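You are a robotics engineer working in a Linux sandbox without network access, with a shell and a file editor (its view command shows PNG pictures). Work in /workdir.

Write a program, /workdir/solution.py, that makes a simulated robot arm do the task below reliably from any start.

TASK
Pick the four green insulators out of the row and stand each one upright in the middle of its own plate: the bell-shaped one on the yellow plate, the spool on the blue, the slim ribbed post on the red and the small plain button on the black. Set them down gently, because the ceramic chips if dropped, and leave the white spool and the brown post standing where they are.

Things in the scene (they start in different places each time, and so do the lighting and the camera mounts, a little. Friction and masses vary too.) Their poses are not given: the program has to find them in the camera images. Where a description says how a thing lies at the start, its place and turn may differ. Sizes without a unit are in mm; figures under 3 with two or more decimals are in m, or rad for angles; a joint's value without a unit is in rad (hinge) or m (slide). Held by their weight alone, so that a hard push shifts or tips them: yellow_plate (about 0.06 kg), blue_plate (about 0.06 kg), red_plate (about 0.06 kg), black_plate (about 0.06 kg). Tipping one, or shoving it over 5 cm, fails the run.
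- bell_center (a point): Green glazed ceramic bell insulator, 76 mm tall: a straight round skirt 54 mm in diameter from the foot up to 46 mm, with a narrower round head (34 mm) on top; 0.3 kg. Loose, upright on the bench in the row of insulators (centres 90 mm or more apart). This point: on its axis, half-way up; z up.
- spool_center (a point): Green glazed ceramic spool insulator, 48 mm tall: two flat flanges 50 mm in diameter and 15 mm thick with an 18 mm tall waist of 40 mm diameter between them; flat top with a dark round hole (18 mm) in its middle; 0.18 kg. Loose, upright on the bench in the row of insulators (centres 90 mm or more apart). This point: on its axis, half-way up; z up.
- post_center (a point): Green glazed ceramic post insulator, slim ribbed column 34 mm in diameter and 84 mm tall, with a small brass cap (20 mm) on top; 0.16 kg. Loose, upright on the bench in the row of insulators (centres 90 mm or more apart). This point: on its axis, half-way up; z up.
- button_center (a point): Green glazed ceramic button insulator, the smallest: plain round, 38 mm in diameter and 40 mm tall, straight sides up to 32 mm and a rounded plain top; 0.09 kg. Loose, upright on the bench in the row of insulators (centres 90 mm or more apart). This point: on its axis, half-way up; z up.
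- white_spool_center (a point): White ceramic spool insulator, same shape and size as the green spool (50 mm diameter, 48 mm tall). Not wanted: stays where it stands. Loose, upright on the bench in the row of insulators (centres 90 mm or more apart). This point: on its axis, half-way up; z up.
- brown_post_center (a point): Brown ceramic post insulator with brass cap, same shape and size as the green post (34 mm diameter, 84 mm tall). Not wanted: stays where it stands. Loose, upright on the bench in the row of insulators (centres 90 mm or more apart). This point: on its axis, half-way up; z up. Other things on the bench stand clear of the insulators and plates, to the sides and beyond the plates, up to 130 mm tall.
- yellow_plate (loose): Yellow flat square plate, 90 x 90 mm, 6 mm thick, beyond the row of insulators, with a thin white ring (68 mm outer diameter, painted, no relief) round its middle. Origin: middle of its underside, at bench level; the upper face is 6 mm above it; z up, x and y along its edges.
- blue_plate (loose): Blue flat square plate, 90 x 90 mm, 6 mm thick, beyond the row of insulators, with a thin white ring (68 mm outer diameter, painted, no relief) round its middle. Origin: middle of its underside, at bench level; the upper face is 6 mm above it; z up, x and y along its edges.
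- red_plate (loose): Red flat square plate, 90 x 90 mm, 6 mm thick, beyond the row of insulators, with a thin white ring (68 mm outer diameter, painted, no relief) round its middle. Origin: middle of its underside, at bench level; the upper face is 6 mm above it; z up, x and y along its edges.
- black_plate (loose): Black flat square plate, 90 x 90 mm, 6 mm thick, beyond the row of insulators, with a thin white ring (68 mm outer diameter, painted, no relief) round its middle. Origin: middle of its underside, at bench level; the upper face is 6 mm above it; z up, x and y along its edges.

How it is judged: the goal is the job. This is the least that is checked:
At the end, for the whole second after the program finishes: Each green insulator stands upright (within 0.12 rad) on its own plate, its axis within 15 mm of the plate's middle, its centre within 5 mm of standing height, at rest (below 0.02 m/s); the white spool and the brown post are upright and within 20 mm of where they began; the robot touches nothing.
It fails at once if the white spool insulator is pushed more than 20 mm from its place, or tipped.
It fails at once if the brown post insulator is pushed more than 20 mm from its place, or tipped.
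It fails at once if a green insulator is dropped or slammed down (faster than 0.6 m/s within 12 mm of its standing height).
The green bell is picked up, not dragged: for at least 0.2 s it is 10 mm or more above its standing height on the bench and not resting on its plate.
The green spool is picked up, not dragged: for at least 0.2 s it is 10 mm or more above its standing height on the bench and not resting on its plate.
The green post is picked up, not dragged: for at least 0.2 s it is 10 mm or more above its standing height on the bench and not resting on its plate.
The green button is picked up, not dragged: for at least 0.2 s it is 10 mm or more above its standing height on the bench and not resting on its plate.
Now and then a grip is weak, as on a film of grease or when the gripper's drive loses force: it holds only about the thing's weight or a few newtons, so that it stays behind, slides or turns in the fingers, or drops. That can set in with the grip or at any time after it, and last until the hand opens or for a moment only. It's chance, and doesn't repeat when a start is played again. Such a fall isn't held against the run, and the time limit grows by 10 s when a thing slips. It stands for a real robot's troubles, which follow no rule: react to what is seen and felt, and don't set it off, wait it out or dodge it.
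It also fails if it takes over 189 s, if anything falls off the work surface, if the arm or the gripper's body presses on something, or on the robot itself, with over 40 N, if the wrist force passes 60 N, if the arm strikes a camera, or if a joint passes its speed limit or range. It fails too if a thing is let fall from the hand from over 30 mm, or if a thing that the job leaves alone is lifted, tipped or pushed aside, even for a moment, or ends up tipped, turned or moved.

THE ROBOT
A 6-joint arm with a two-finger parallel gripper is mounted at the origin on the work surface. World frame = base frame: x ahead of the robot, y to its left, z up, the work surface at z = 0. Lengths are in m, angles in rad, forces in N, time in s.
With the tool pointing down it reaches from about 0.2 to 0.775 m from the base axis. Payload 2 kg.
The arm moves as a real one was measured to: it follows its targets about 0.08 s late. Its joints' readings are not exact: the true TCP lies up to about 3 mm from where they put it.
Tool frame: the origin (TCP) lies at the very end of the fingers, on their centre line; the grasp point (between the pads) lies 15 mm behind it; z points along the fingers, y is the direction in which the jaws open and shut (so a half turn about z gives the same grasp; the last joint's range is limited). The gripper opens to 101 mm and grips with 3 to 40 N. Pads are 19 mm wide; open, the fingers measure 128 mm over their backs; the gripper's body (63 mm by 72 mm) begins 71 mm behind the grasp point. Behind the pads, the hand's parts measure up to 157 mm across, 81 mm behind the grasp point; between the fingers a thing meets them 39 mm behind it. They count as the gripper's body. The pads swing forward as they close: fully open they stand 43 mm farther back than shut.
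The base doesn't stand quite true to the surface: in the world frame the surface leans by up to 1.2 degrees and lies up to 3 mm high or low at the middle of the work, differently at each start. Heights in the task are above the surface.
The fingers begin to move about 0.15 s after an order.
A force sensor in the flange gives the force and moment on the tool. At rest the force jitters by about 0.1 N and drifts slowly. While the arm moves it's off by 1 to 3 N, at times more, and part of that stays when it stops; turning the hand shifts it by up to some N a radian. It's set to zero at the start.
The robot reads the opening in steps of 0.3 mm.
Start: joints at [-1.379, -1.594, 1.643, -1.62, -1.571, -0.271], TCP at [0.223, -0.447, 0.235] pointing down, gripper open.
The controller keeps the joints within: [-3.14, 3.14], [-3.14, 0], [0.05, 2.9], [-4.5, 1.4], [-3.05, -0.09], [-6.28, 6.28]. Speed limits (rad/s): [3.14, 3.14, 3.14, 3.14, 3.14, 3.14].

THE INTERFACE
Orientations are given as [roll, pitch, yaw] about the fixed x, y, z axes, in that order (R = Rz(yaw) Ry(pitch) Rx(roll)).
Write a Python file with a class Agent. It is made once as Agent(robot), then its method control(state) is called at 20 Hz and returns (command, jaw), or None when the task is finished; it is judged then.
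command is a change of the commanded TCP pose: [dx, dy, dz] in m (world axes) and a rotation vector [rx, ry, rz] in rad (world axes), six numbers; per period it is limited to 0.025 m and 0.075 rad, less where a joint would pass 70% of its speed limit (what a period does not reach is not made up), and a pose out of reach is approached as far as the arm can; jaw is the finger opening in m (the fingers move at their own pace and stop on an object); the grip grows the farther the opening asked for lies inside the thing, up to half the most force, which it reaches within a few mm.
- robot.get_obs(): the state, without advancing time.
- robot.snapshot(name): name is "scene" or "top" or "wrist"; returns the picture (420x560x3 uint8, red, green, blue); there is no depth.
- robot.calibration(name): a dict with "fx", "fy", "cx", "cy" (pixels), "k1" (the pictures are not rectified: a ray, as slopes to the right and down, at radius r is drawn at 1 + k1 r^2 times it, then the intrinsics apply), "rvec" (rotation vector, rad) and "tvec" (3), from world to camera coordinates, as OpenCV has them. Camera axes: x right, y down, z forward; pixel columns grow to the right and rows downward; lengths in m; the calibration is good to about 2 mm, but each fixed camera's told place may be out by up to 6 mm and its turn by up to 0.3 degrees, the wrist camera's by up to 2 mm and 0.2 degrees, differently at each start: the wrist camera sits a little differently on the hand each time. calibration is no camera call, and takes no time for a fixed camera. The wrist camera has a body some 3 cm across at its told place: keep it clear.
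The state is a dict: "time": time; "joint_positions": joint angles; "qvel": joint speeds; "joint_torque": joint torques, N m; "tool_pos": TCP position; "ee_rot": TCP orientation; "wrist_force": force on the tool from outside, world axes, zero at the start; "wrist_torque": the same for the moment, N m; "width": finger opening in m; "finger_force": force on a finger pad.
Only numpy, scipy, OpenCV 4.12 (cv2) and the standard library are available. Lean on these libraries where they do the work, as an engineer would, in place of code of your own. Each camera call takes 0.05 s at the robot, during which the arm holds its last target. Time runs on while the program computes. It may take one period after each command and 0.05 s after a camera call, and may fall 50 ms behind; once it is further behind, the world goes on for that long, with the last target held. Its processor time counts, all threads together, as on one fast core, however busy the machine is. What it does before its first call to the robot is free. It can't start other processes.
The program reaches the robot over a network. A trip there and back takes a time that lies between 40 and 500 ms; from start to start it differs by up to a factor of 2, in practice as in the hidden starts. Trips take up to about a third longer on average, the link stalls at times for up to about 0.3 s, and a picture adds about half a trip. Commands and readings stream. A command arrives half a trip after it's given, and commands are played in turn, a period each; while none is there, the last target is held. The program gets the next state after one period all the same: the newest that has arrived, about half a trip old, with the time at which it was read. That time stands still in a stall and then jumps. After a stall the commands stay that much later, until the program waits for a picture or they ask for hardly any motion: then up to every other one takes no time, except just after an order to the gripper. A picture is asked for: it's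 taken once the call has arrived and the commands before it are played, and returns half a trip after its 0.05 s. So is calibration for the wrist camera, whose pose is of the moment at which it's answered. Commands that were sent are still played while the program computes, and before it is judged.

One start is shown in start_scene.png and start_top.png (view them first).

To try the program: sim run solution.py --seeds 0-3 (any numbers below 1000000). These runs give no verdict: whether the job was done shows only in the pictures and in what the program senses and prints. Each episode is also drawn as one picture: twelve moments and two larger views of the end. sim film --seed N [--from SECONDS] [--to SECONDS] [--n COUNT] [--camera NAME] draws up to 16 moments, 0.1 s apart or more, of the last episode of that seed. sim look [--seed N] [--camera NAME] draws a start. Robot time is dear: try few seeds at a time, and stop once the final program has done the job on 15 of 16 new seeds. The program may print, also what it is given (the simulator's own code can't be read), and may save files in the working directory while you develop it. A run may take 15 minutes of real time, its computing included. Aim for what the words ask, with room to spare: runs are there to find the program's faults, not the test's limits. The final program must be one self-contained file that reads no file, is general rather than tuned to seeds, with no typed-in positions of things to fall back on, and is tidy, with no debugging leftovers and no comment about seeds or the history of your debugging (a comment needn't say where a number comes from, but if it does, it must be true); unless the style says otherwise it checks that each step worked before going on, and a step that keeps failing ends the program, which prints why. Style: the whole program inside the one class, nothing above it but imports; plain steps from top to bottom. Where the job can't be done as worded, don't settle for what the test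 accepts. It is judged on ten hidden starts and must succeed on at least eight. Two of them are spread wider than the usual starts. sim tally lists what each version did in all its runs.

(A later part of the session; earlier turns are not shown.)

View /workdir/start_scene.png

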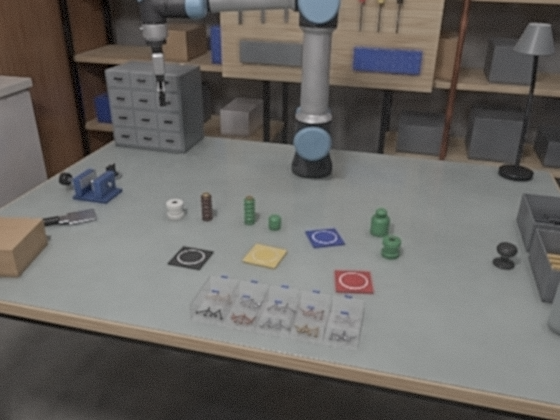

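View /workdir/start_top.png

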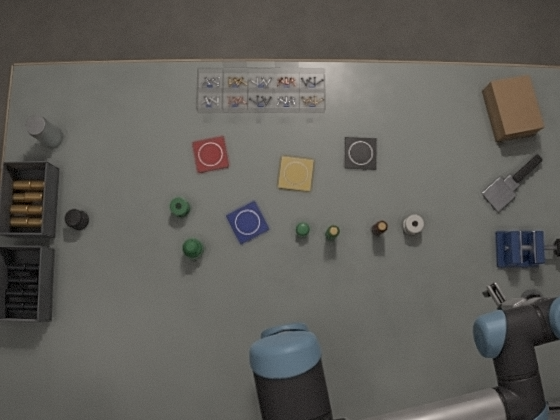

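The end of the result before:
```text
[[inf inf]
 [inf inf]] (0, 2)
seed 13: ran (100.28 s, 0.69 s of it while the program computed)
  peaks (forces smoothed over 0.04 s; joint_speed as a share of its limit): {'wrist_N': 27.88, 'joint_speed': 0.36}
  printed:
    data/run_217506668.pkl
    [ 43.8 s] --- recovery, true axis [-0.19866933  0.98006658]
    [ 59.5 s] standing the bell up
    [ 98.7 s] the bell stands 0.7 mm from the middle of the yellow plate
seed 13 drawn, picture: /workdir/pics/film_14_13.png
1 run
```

```bash
cd /workdir; sim run solution.py --seeds 100-103; sim run solution.py --seeds 104-107
```

```text
seed 100: ran (101.09 s, 0.51 s of it while the program computed)
  peaks (forces smoothed over 0.04 s; joint_speed as a share of its limit): {'wrist_N': 14.45, 'joint_speed': 0.3}
  printed:
    [ 29.9 s] the post stands 1.5 mm from the middle of the red plate
    [ 52.5 s] the bell stands 0.2 mm from the middle of the yellow plate
    [ 71.8 s] the button stands 0.5 mm from the middle of the black plate
    [ 92.8 s] the spool stands 0.9 mm from the middle of the blue plate
    [ 95.0 s] the button stands 0.6 mm from the middle of the black plate
    [ 96.9 s] the bell stands 0.1 mm from the middle of the yellow plate
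    [ 99.5 s] the post stands 2.1 mm from the middle of the red plate
    [ 99.5 s] all four insulators stand on their plates
seed 101: ran (101.84 s, 0.85 s of it while the program computed)
  peaks (forces smoothed over 0.04 s; joint_speed as a share of its limit): {'wrist_N': 23.85, 'joint_speed': 0.34}
  printed:
    [ 28.2 s] the post stands 1.3 mm from the middle of the red plate
    [ 50.1 s] the spool stands 0.7 mm from the middle of the blue plate
    [ 68.9 s] the button stands 0.6 mm from the middle of the black plate
    [ 93.2 s] the bell stands 1.0 mm from the middle of the yellow plate
    [ 95.9 s] the button stands 0.6 mm from the middle of the black plate
    [ 97.8 s] the spool stands 0.7 mm from the middle of the blue plate
    [100.2 s] the post stands 1.4 mm from the middle of the red plate
    [100.2 s] all four insulators stand on their plates
seed 102: ran (104.97 s, 0.53 s of it while the program computed)
  peaks (forces smoothed over 0.04 s; joint_speed as a share of its limit): {'wrist_N': 22.25, 'joint_speed': 0.28}
  printed:
    [ 33.2 s] the bell stands 0.4 mm from the middle of the yellow plate
    [ 52.7 s] the spool stands 1.6 mm from the middle of the blue plate
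    [ 73.0 s] the button stands 0.7 mm from the middle of the black plate
    [ 95.2 s] the post stands 2.4 mm from the middle of the red plate
    [ 98.5 s] the button stands 1.0 mm from the middle of the black plate
    [101.3 s] the spool stands 1.5 mm from the middle of the blue plate
    [103.3 s] the bell stands 0.3 mm from the middle of the yellow plate
    [103.3 s] all four insulators stand on their plates
seed 103: ran (93.72 s, 0.51 s of it while the program computed)
  peaks (forces smoothed over 0.04 s; joint_speed as a share of its limit): {'wrist_N': 14.83, 'joint_speed': 0.31}
  printed:
    [ 26.8 s] the bell stands 0.2 mm from the middle of the yellow plate
    [ 45.2 s] the post stands 2.1 mm from the middle of the red plate
    [ 65.0 s] the button stands 0.7 mm from the middle of the black plate
    [ 84.7 s] the spool stands 1.9 mm from the middle of the blue plate
    [ 87.3 s] the button stands 0.7 mm from the middle of the black plate
    [ 89.4 s] the post stands 2.5 mm from the middle of the red plate
    [ 92.2 s] the bell stands 0.5 mm from the middle of the yellow plate
    [ 92.2 s] all four insulators stand on their plates
seed 100 drawn, picture: /workdir/pics/film_18_100.png
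seed 101 drawn, picture: /workdir/pics/film_18_101.png
seed 102 drawn, picture: /workdir/pics/film_18_102.png
seed 103 drawn, picture: /workdir/pics/film_18_103.png
4 run
seed 104: ran (102.38 s, 0.62 s of it while the program computed)
  peaks (forces smoothed over 0.04 s; joint_speed as a share of its limit): {'wrist_N': 14.78, 'joint_speed': 0.33}
  printed:
    [ 35.9 s] the bell stands 0.3 mm from the middle of the yellow plate
    [ 53.2 s] the post stands 0.4 mm from the middle of the red plate
    [ 74.3 s] the button stands 2.5 mm from the middle of the black plate
    [ 93.8 s] the spool stands 0.3 mm from the middle of the blue plate
    [ 95.8 s] the button stands 2.0 mm from the middle of the black plate
    [ 98.7 s] the post stands 0.7 mm from the middle of the red plate
    [100.8 s] the bell stands 0.1 mm from the middle of the yellow plate
    [100.8 s] all four insulators stand on their plates
seed 105: ran (122.98 s, 0.66 s of it while the program computed)
  peaks (forces smoothed over 0.04 s; joint_speed as a share of its limit): {'wrist_N': 16.89, 'joint_speed': 0.4}
  printed:
    [ 18.1 s] the post slipped out
    [ 30.0 s] the post slipped out
    [ 52.2 s] the post stands 2.3 mm from the middle of the red plate
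    [ 73.2 s] the spool stands 1.3 mm from the middle of the blue plate
    [ 95.7 s] the bell stands 0.8 mm from the middle of the yellow plate
    [114.8 s] the button stands 1.0 mm from the middle of the black plate
    [116.8 s] the bell stands 0.8 mm from the middle of the yellow plate
    [119.4 s] the spool stands 1.5 mm from the middle of the blue plate
    [121.4 s] the post stands 2.0 mm from the middle of the red plate
    [121.4 s] all four insulators stand on their plates
seed 106: ran (94.92 s, 0.63 s of it while the program computed)
  peaks (forces smoothed over 0.04 s; joint_speed as a share of its limit): {'wrist_N': 19.32, 'joint_speed': 0.32}
  printed:
    [ 28.3 s] the spool stands 1.2 mm from the middle of the blue plate
    [ 45.0 s] the post stands 1.9 mm from the middle of the red plate
    [ 67.9 s] the bell stands 1.3 mm from the middle of the yellow plate
    [ 86.9 s] the button stands 1.3 mm from the middle of the black plate
    [ 89.0 s] the bell stands 0.3 mm from the middle of the yellow plate
    [ 91.6 s] the post stands 1.7 mm from the middle of the red plate
    [ 93.3 s] the spool stands 1.1 mm from the middle of the blue plate
    [ 93.3 s] all four insulators stand on their plates
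seed 107: ran (93.17 s, 0.58 s of it while the program computed)
  peaks (forces smoothed over 0.04 s; joint_speed as a share of its limit): {'wrist_N': 14.99, 'joint_speed': 0.24}
  printed:
    [ 26.9 s] the bell stands 1.4 mm from the middle of the yellow plate
    [ 49.4 s] the post stands 3.0 mm from the middle of the red plate
    [ 66.5 s] the button stands 0.0 mm from the middle of the black plate
    [ 85.0 s] the spool stands 1.1 mm from the middle of the blue plate
    [ 87.4 s] the button stands 0.2 mm from the middle of the black plate
    [ 89.1 s] the post stands 2.9 mm from the middle of the red plate
    [ 91.6 s] the bell stands 0.8 mm from the middle of the yellow plate
    [ 91.6 s] all four insulators stand on their plates
seed 104 drawn, picture: /workdir/pics/film_22_104.png
seed 105 drawn, picture: /workdir/pics/film_22_105.png
seed 106 drawn, picture: /workdir/pics/film_22_106.png
seed 107 drawn, picture: /workdir/pics/film_22_107.png
4 run
```

```bash
cd /workdir; sim tally | tail -4; sim film --seed 105 --from 15.5 --to 31 --n 16 --camera wrist; python3 -c "
import cv2,numpy as np,glob
im=[cv2.imread(glob.glob(f'pics/film_*_{s}.png')[0])[675:] for s in range(100,108)]
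cv2.imwrite('m.png',np.vstack([np.hstack([i[60:330,600:] for i in im[k:k+2]]) for k in range(0,8,2)]).repeat(1,0))
m=cv2.imread('m.png'); cv2.imwrite('m.png',cv2.resize(m,None,fx=1.6,fy=1.6,interpolation=cv2.INTER_CUBIC))"
```

View /workdir/m.png

```text
version 7, knock.py: 1 runs, on seeds 10; peak wrist force 26 N, highest fall 0 mm, largest shift of a thing to be left alone 0 mm
version 8, knock.py: 1 runs, on seeds 7; peak wrist force 35 N, highest fall 0 mm, largest shift of a thing to be left alone 0 mm
version 9, knock.py: 1 runs, on seeds 13; peak wrist force 28 N, highest fall 0 mm, largest shift of a thing to be left alone 0 mm
version 10, solution.py as it stands: 8 runs, on seeds 100-107; peak wrist force 24 N, highest fall 0 mm, largest shift of a thing to be left alone 0 mm
picture: /workdir/pics/part_2_105.png
```

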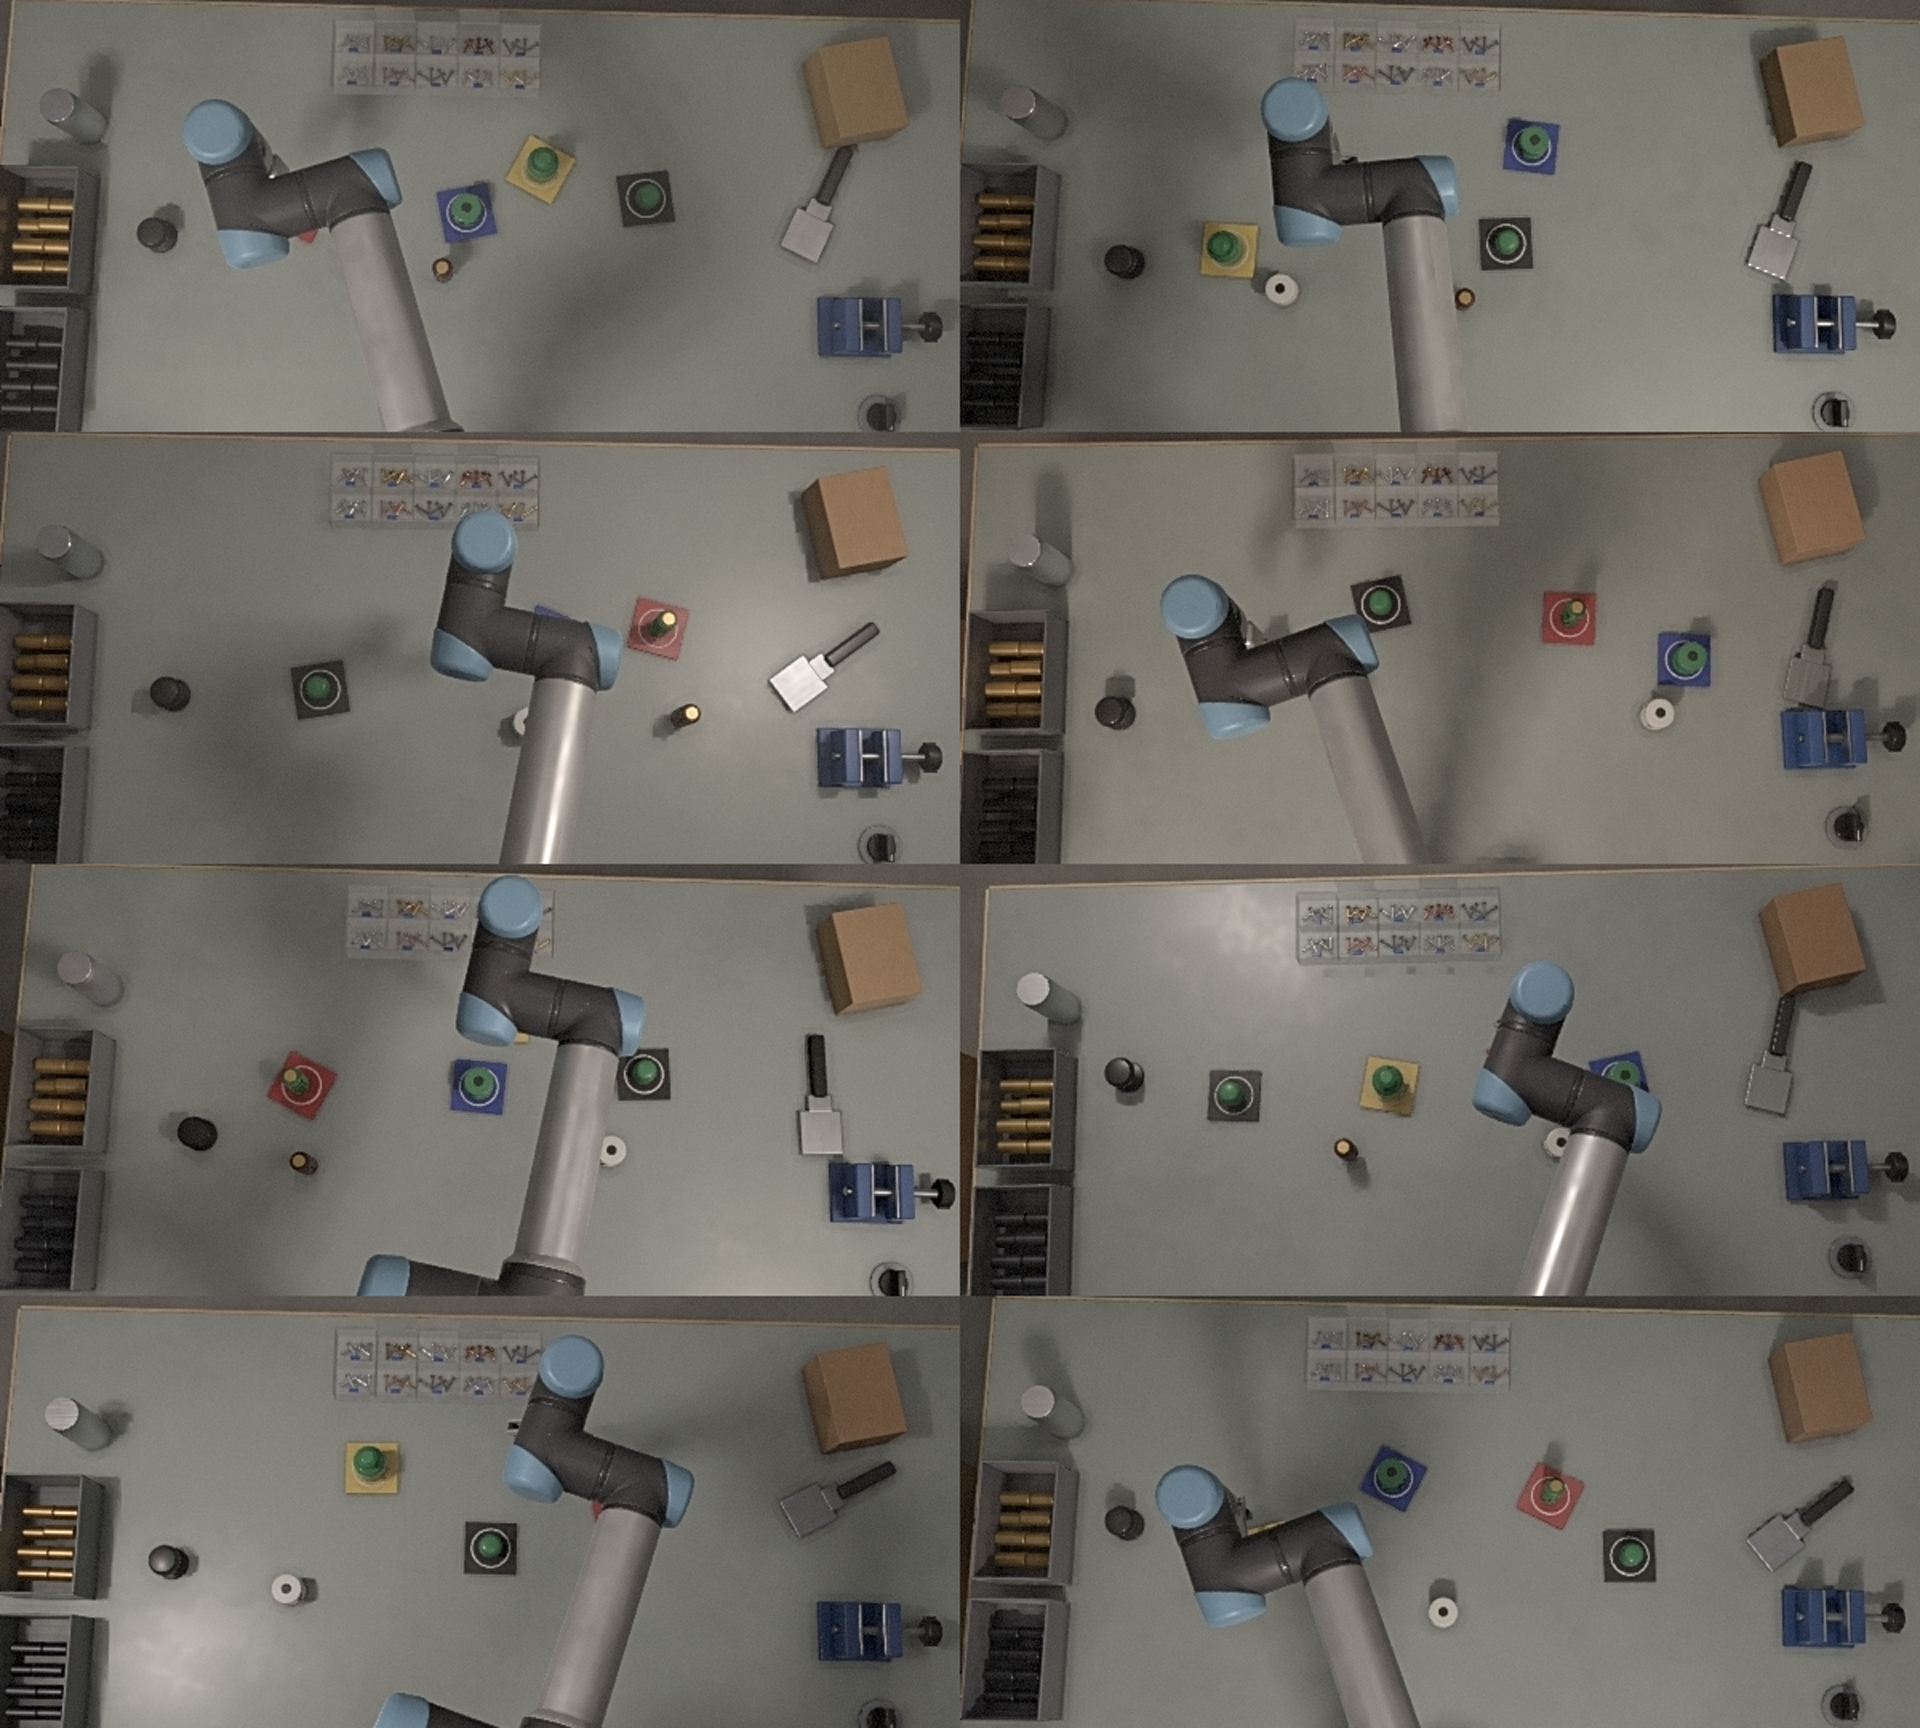

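View /workdir/pics/part_2_105.png

```bash
cd /workdir; sim film --seed 105 --from 16.6 --to 18.1 --n 16 --camera wrist; sim film --seed 105 --from 28.5 --to 30 --n 16 --camera wrist; python3 -c "
import cv2,numpy as np
cv2.imwrite('m.png',np.vstack([cv2.imread(f'pics/part_{i}_105.png') for i in (3,4)]))"
```

View /workdir/m.png

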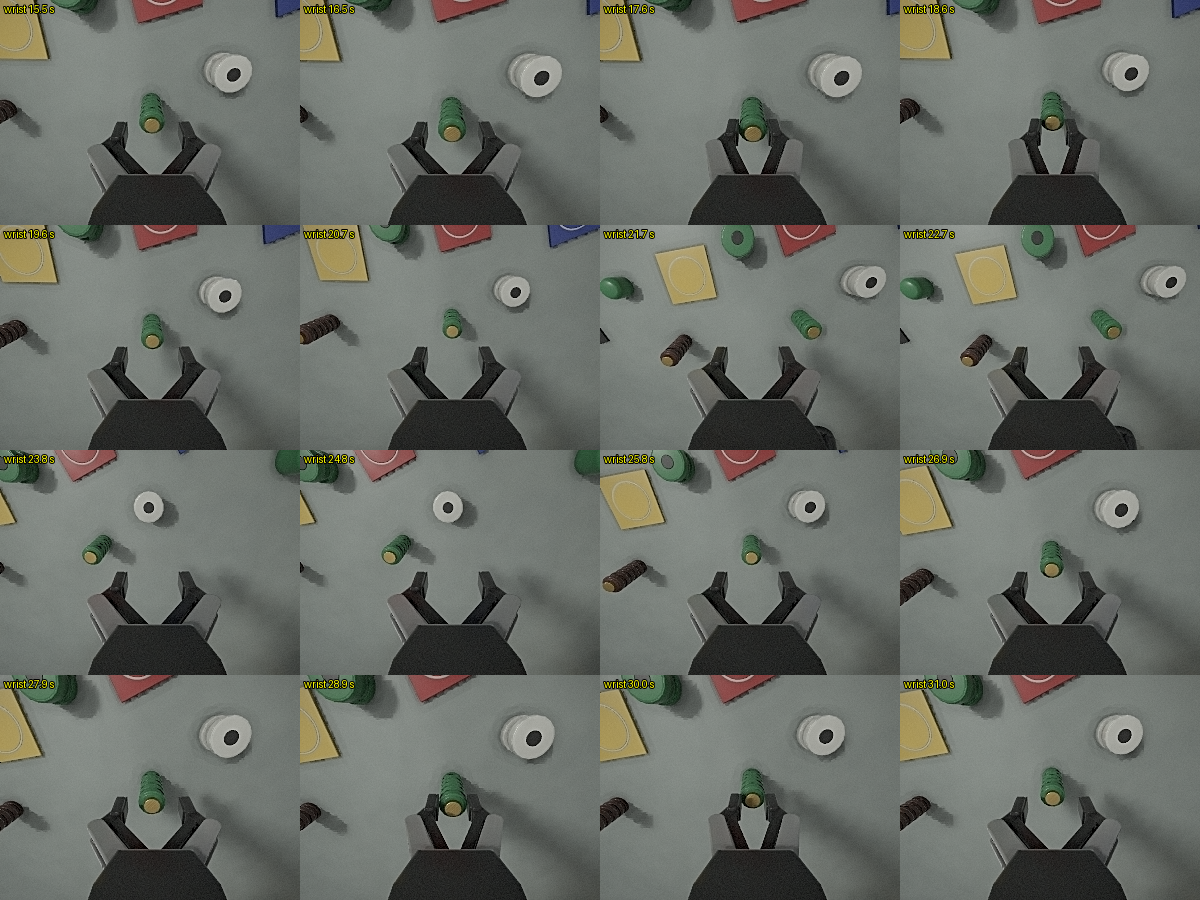

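```text
picture: /workdir/pics/part_3_105.png
picture: /workdir/pics/part_4_105.png
```

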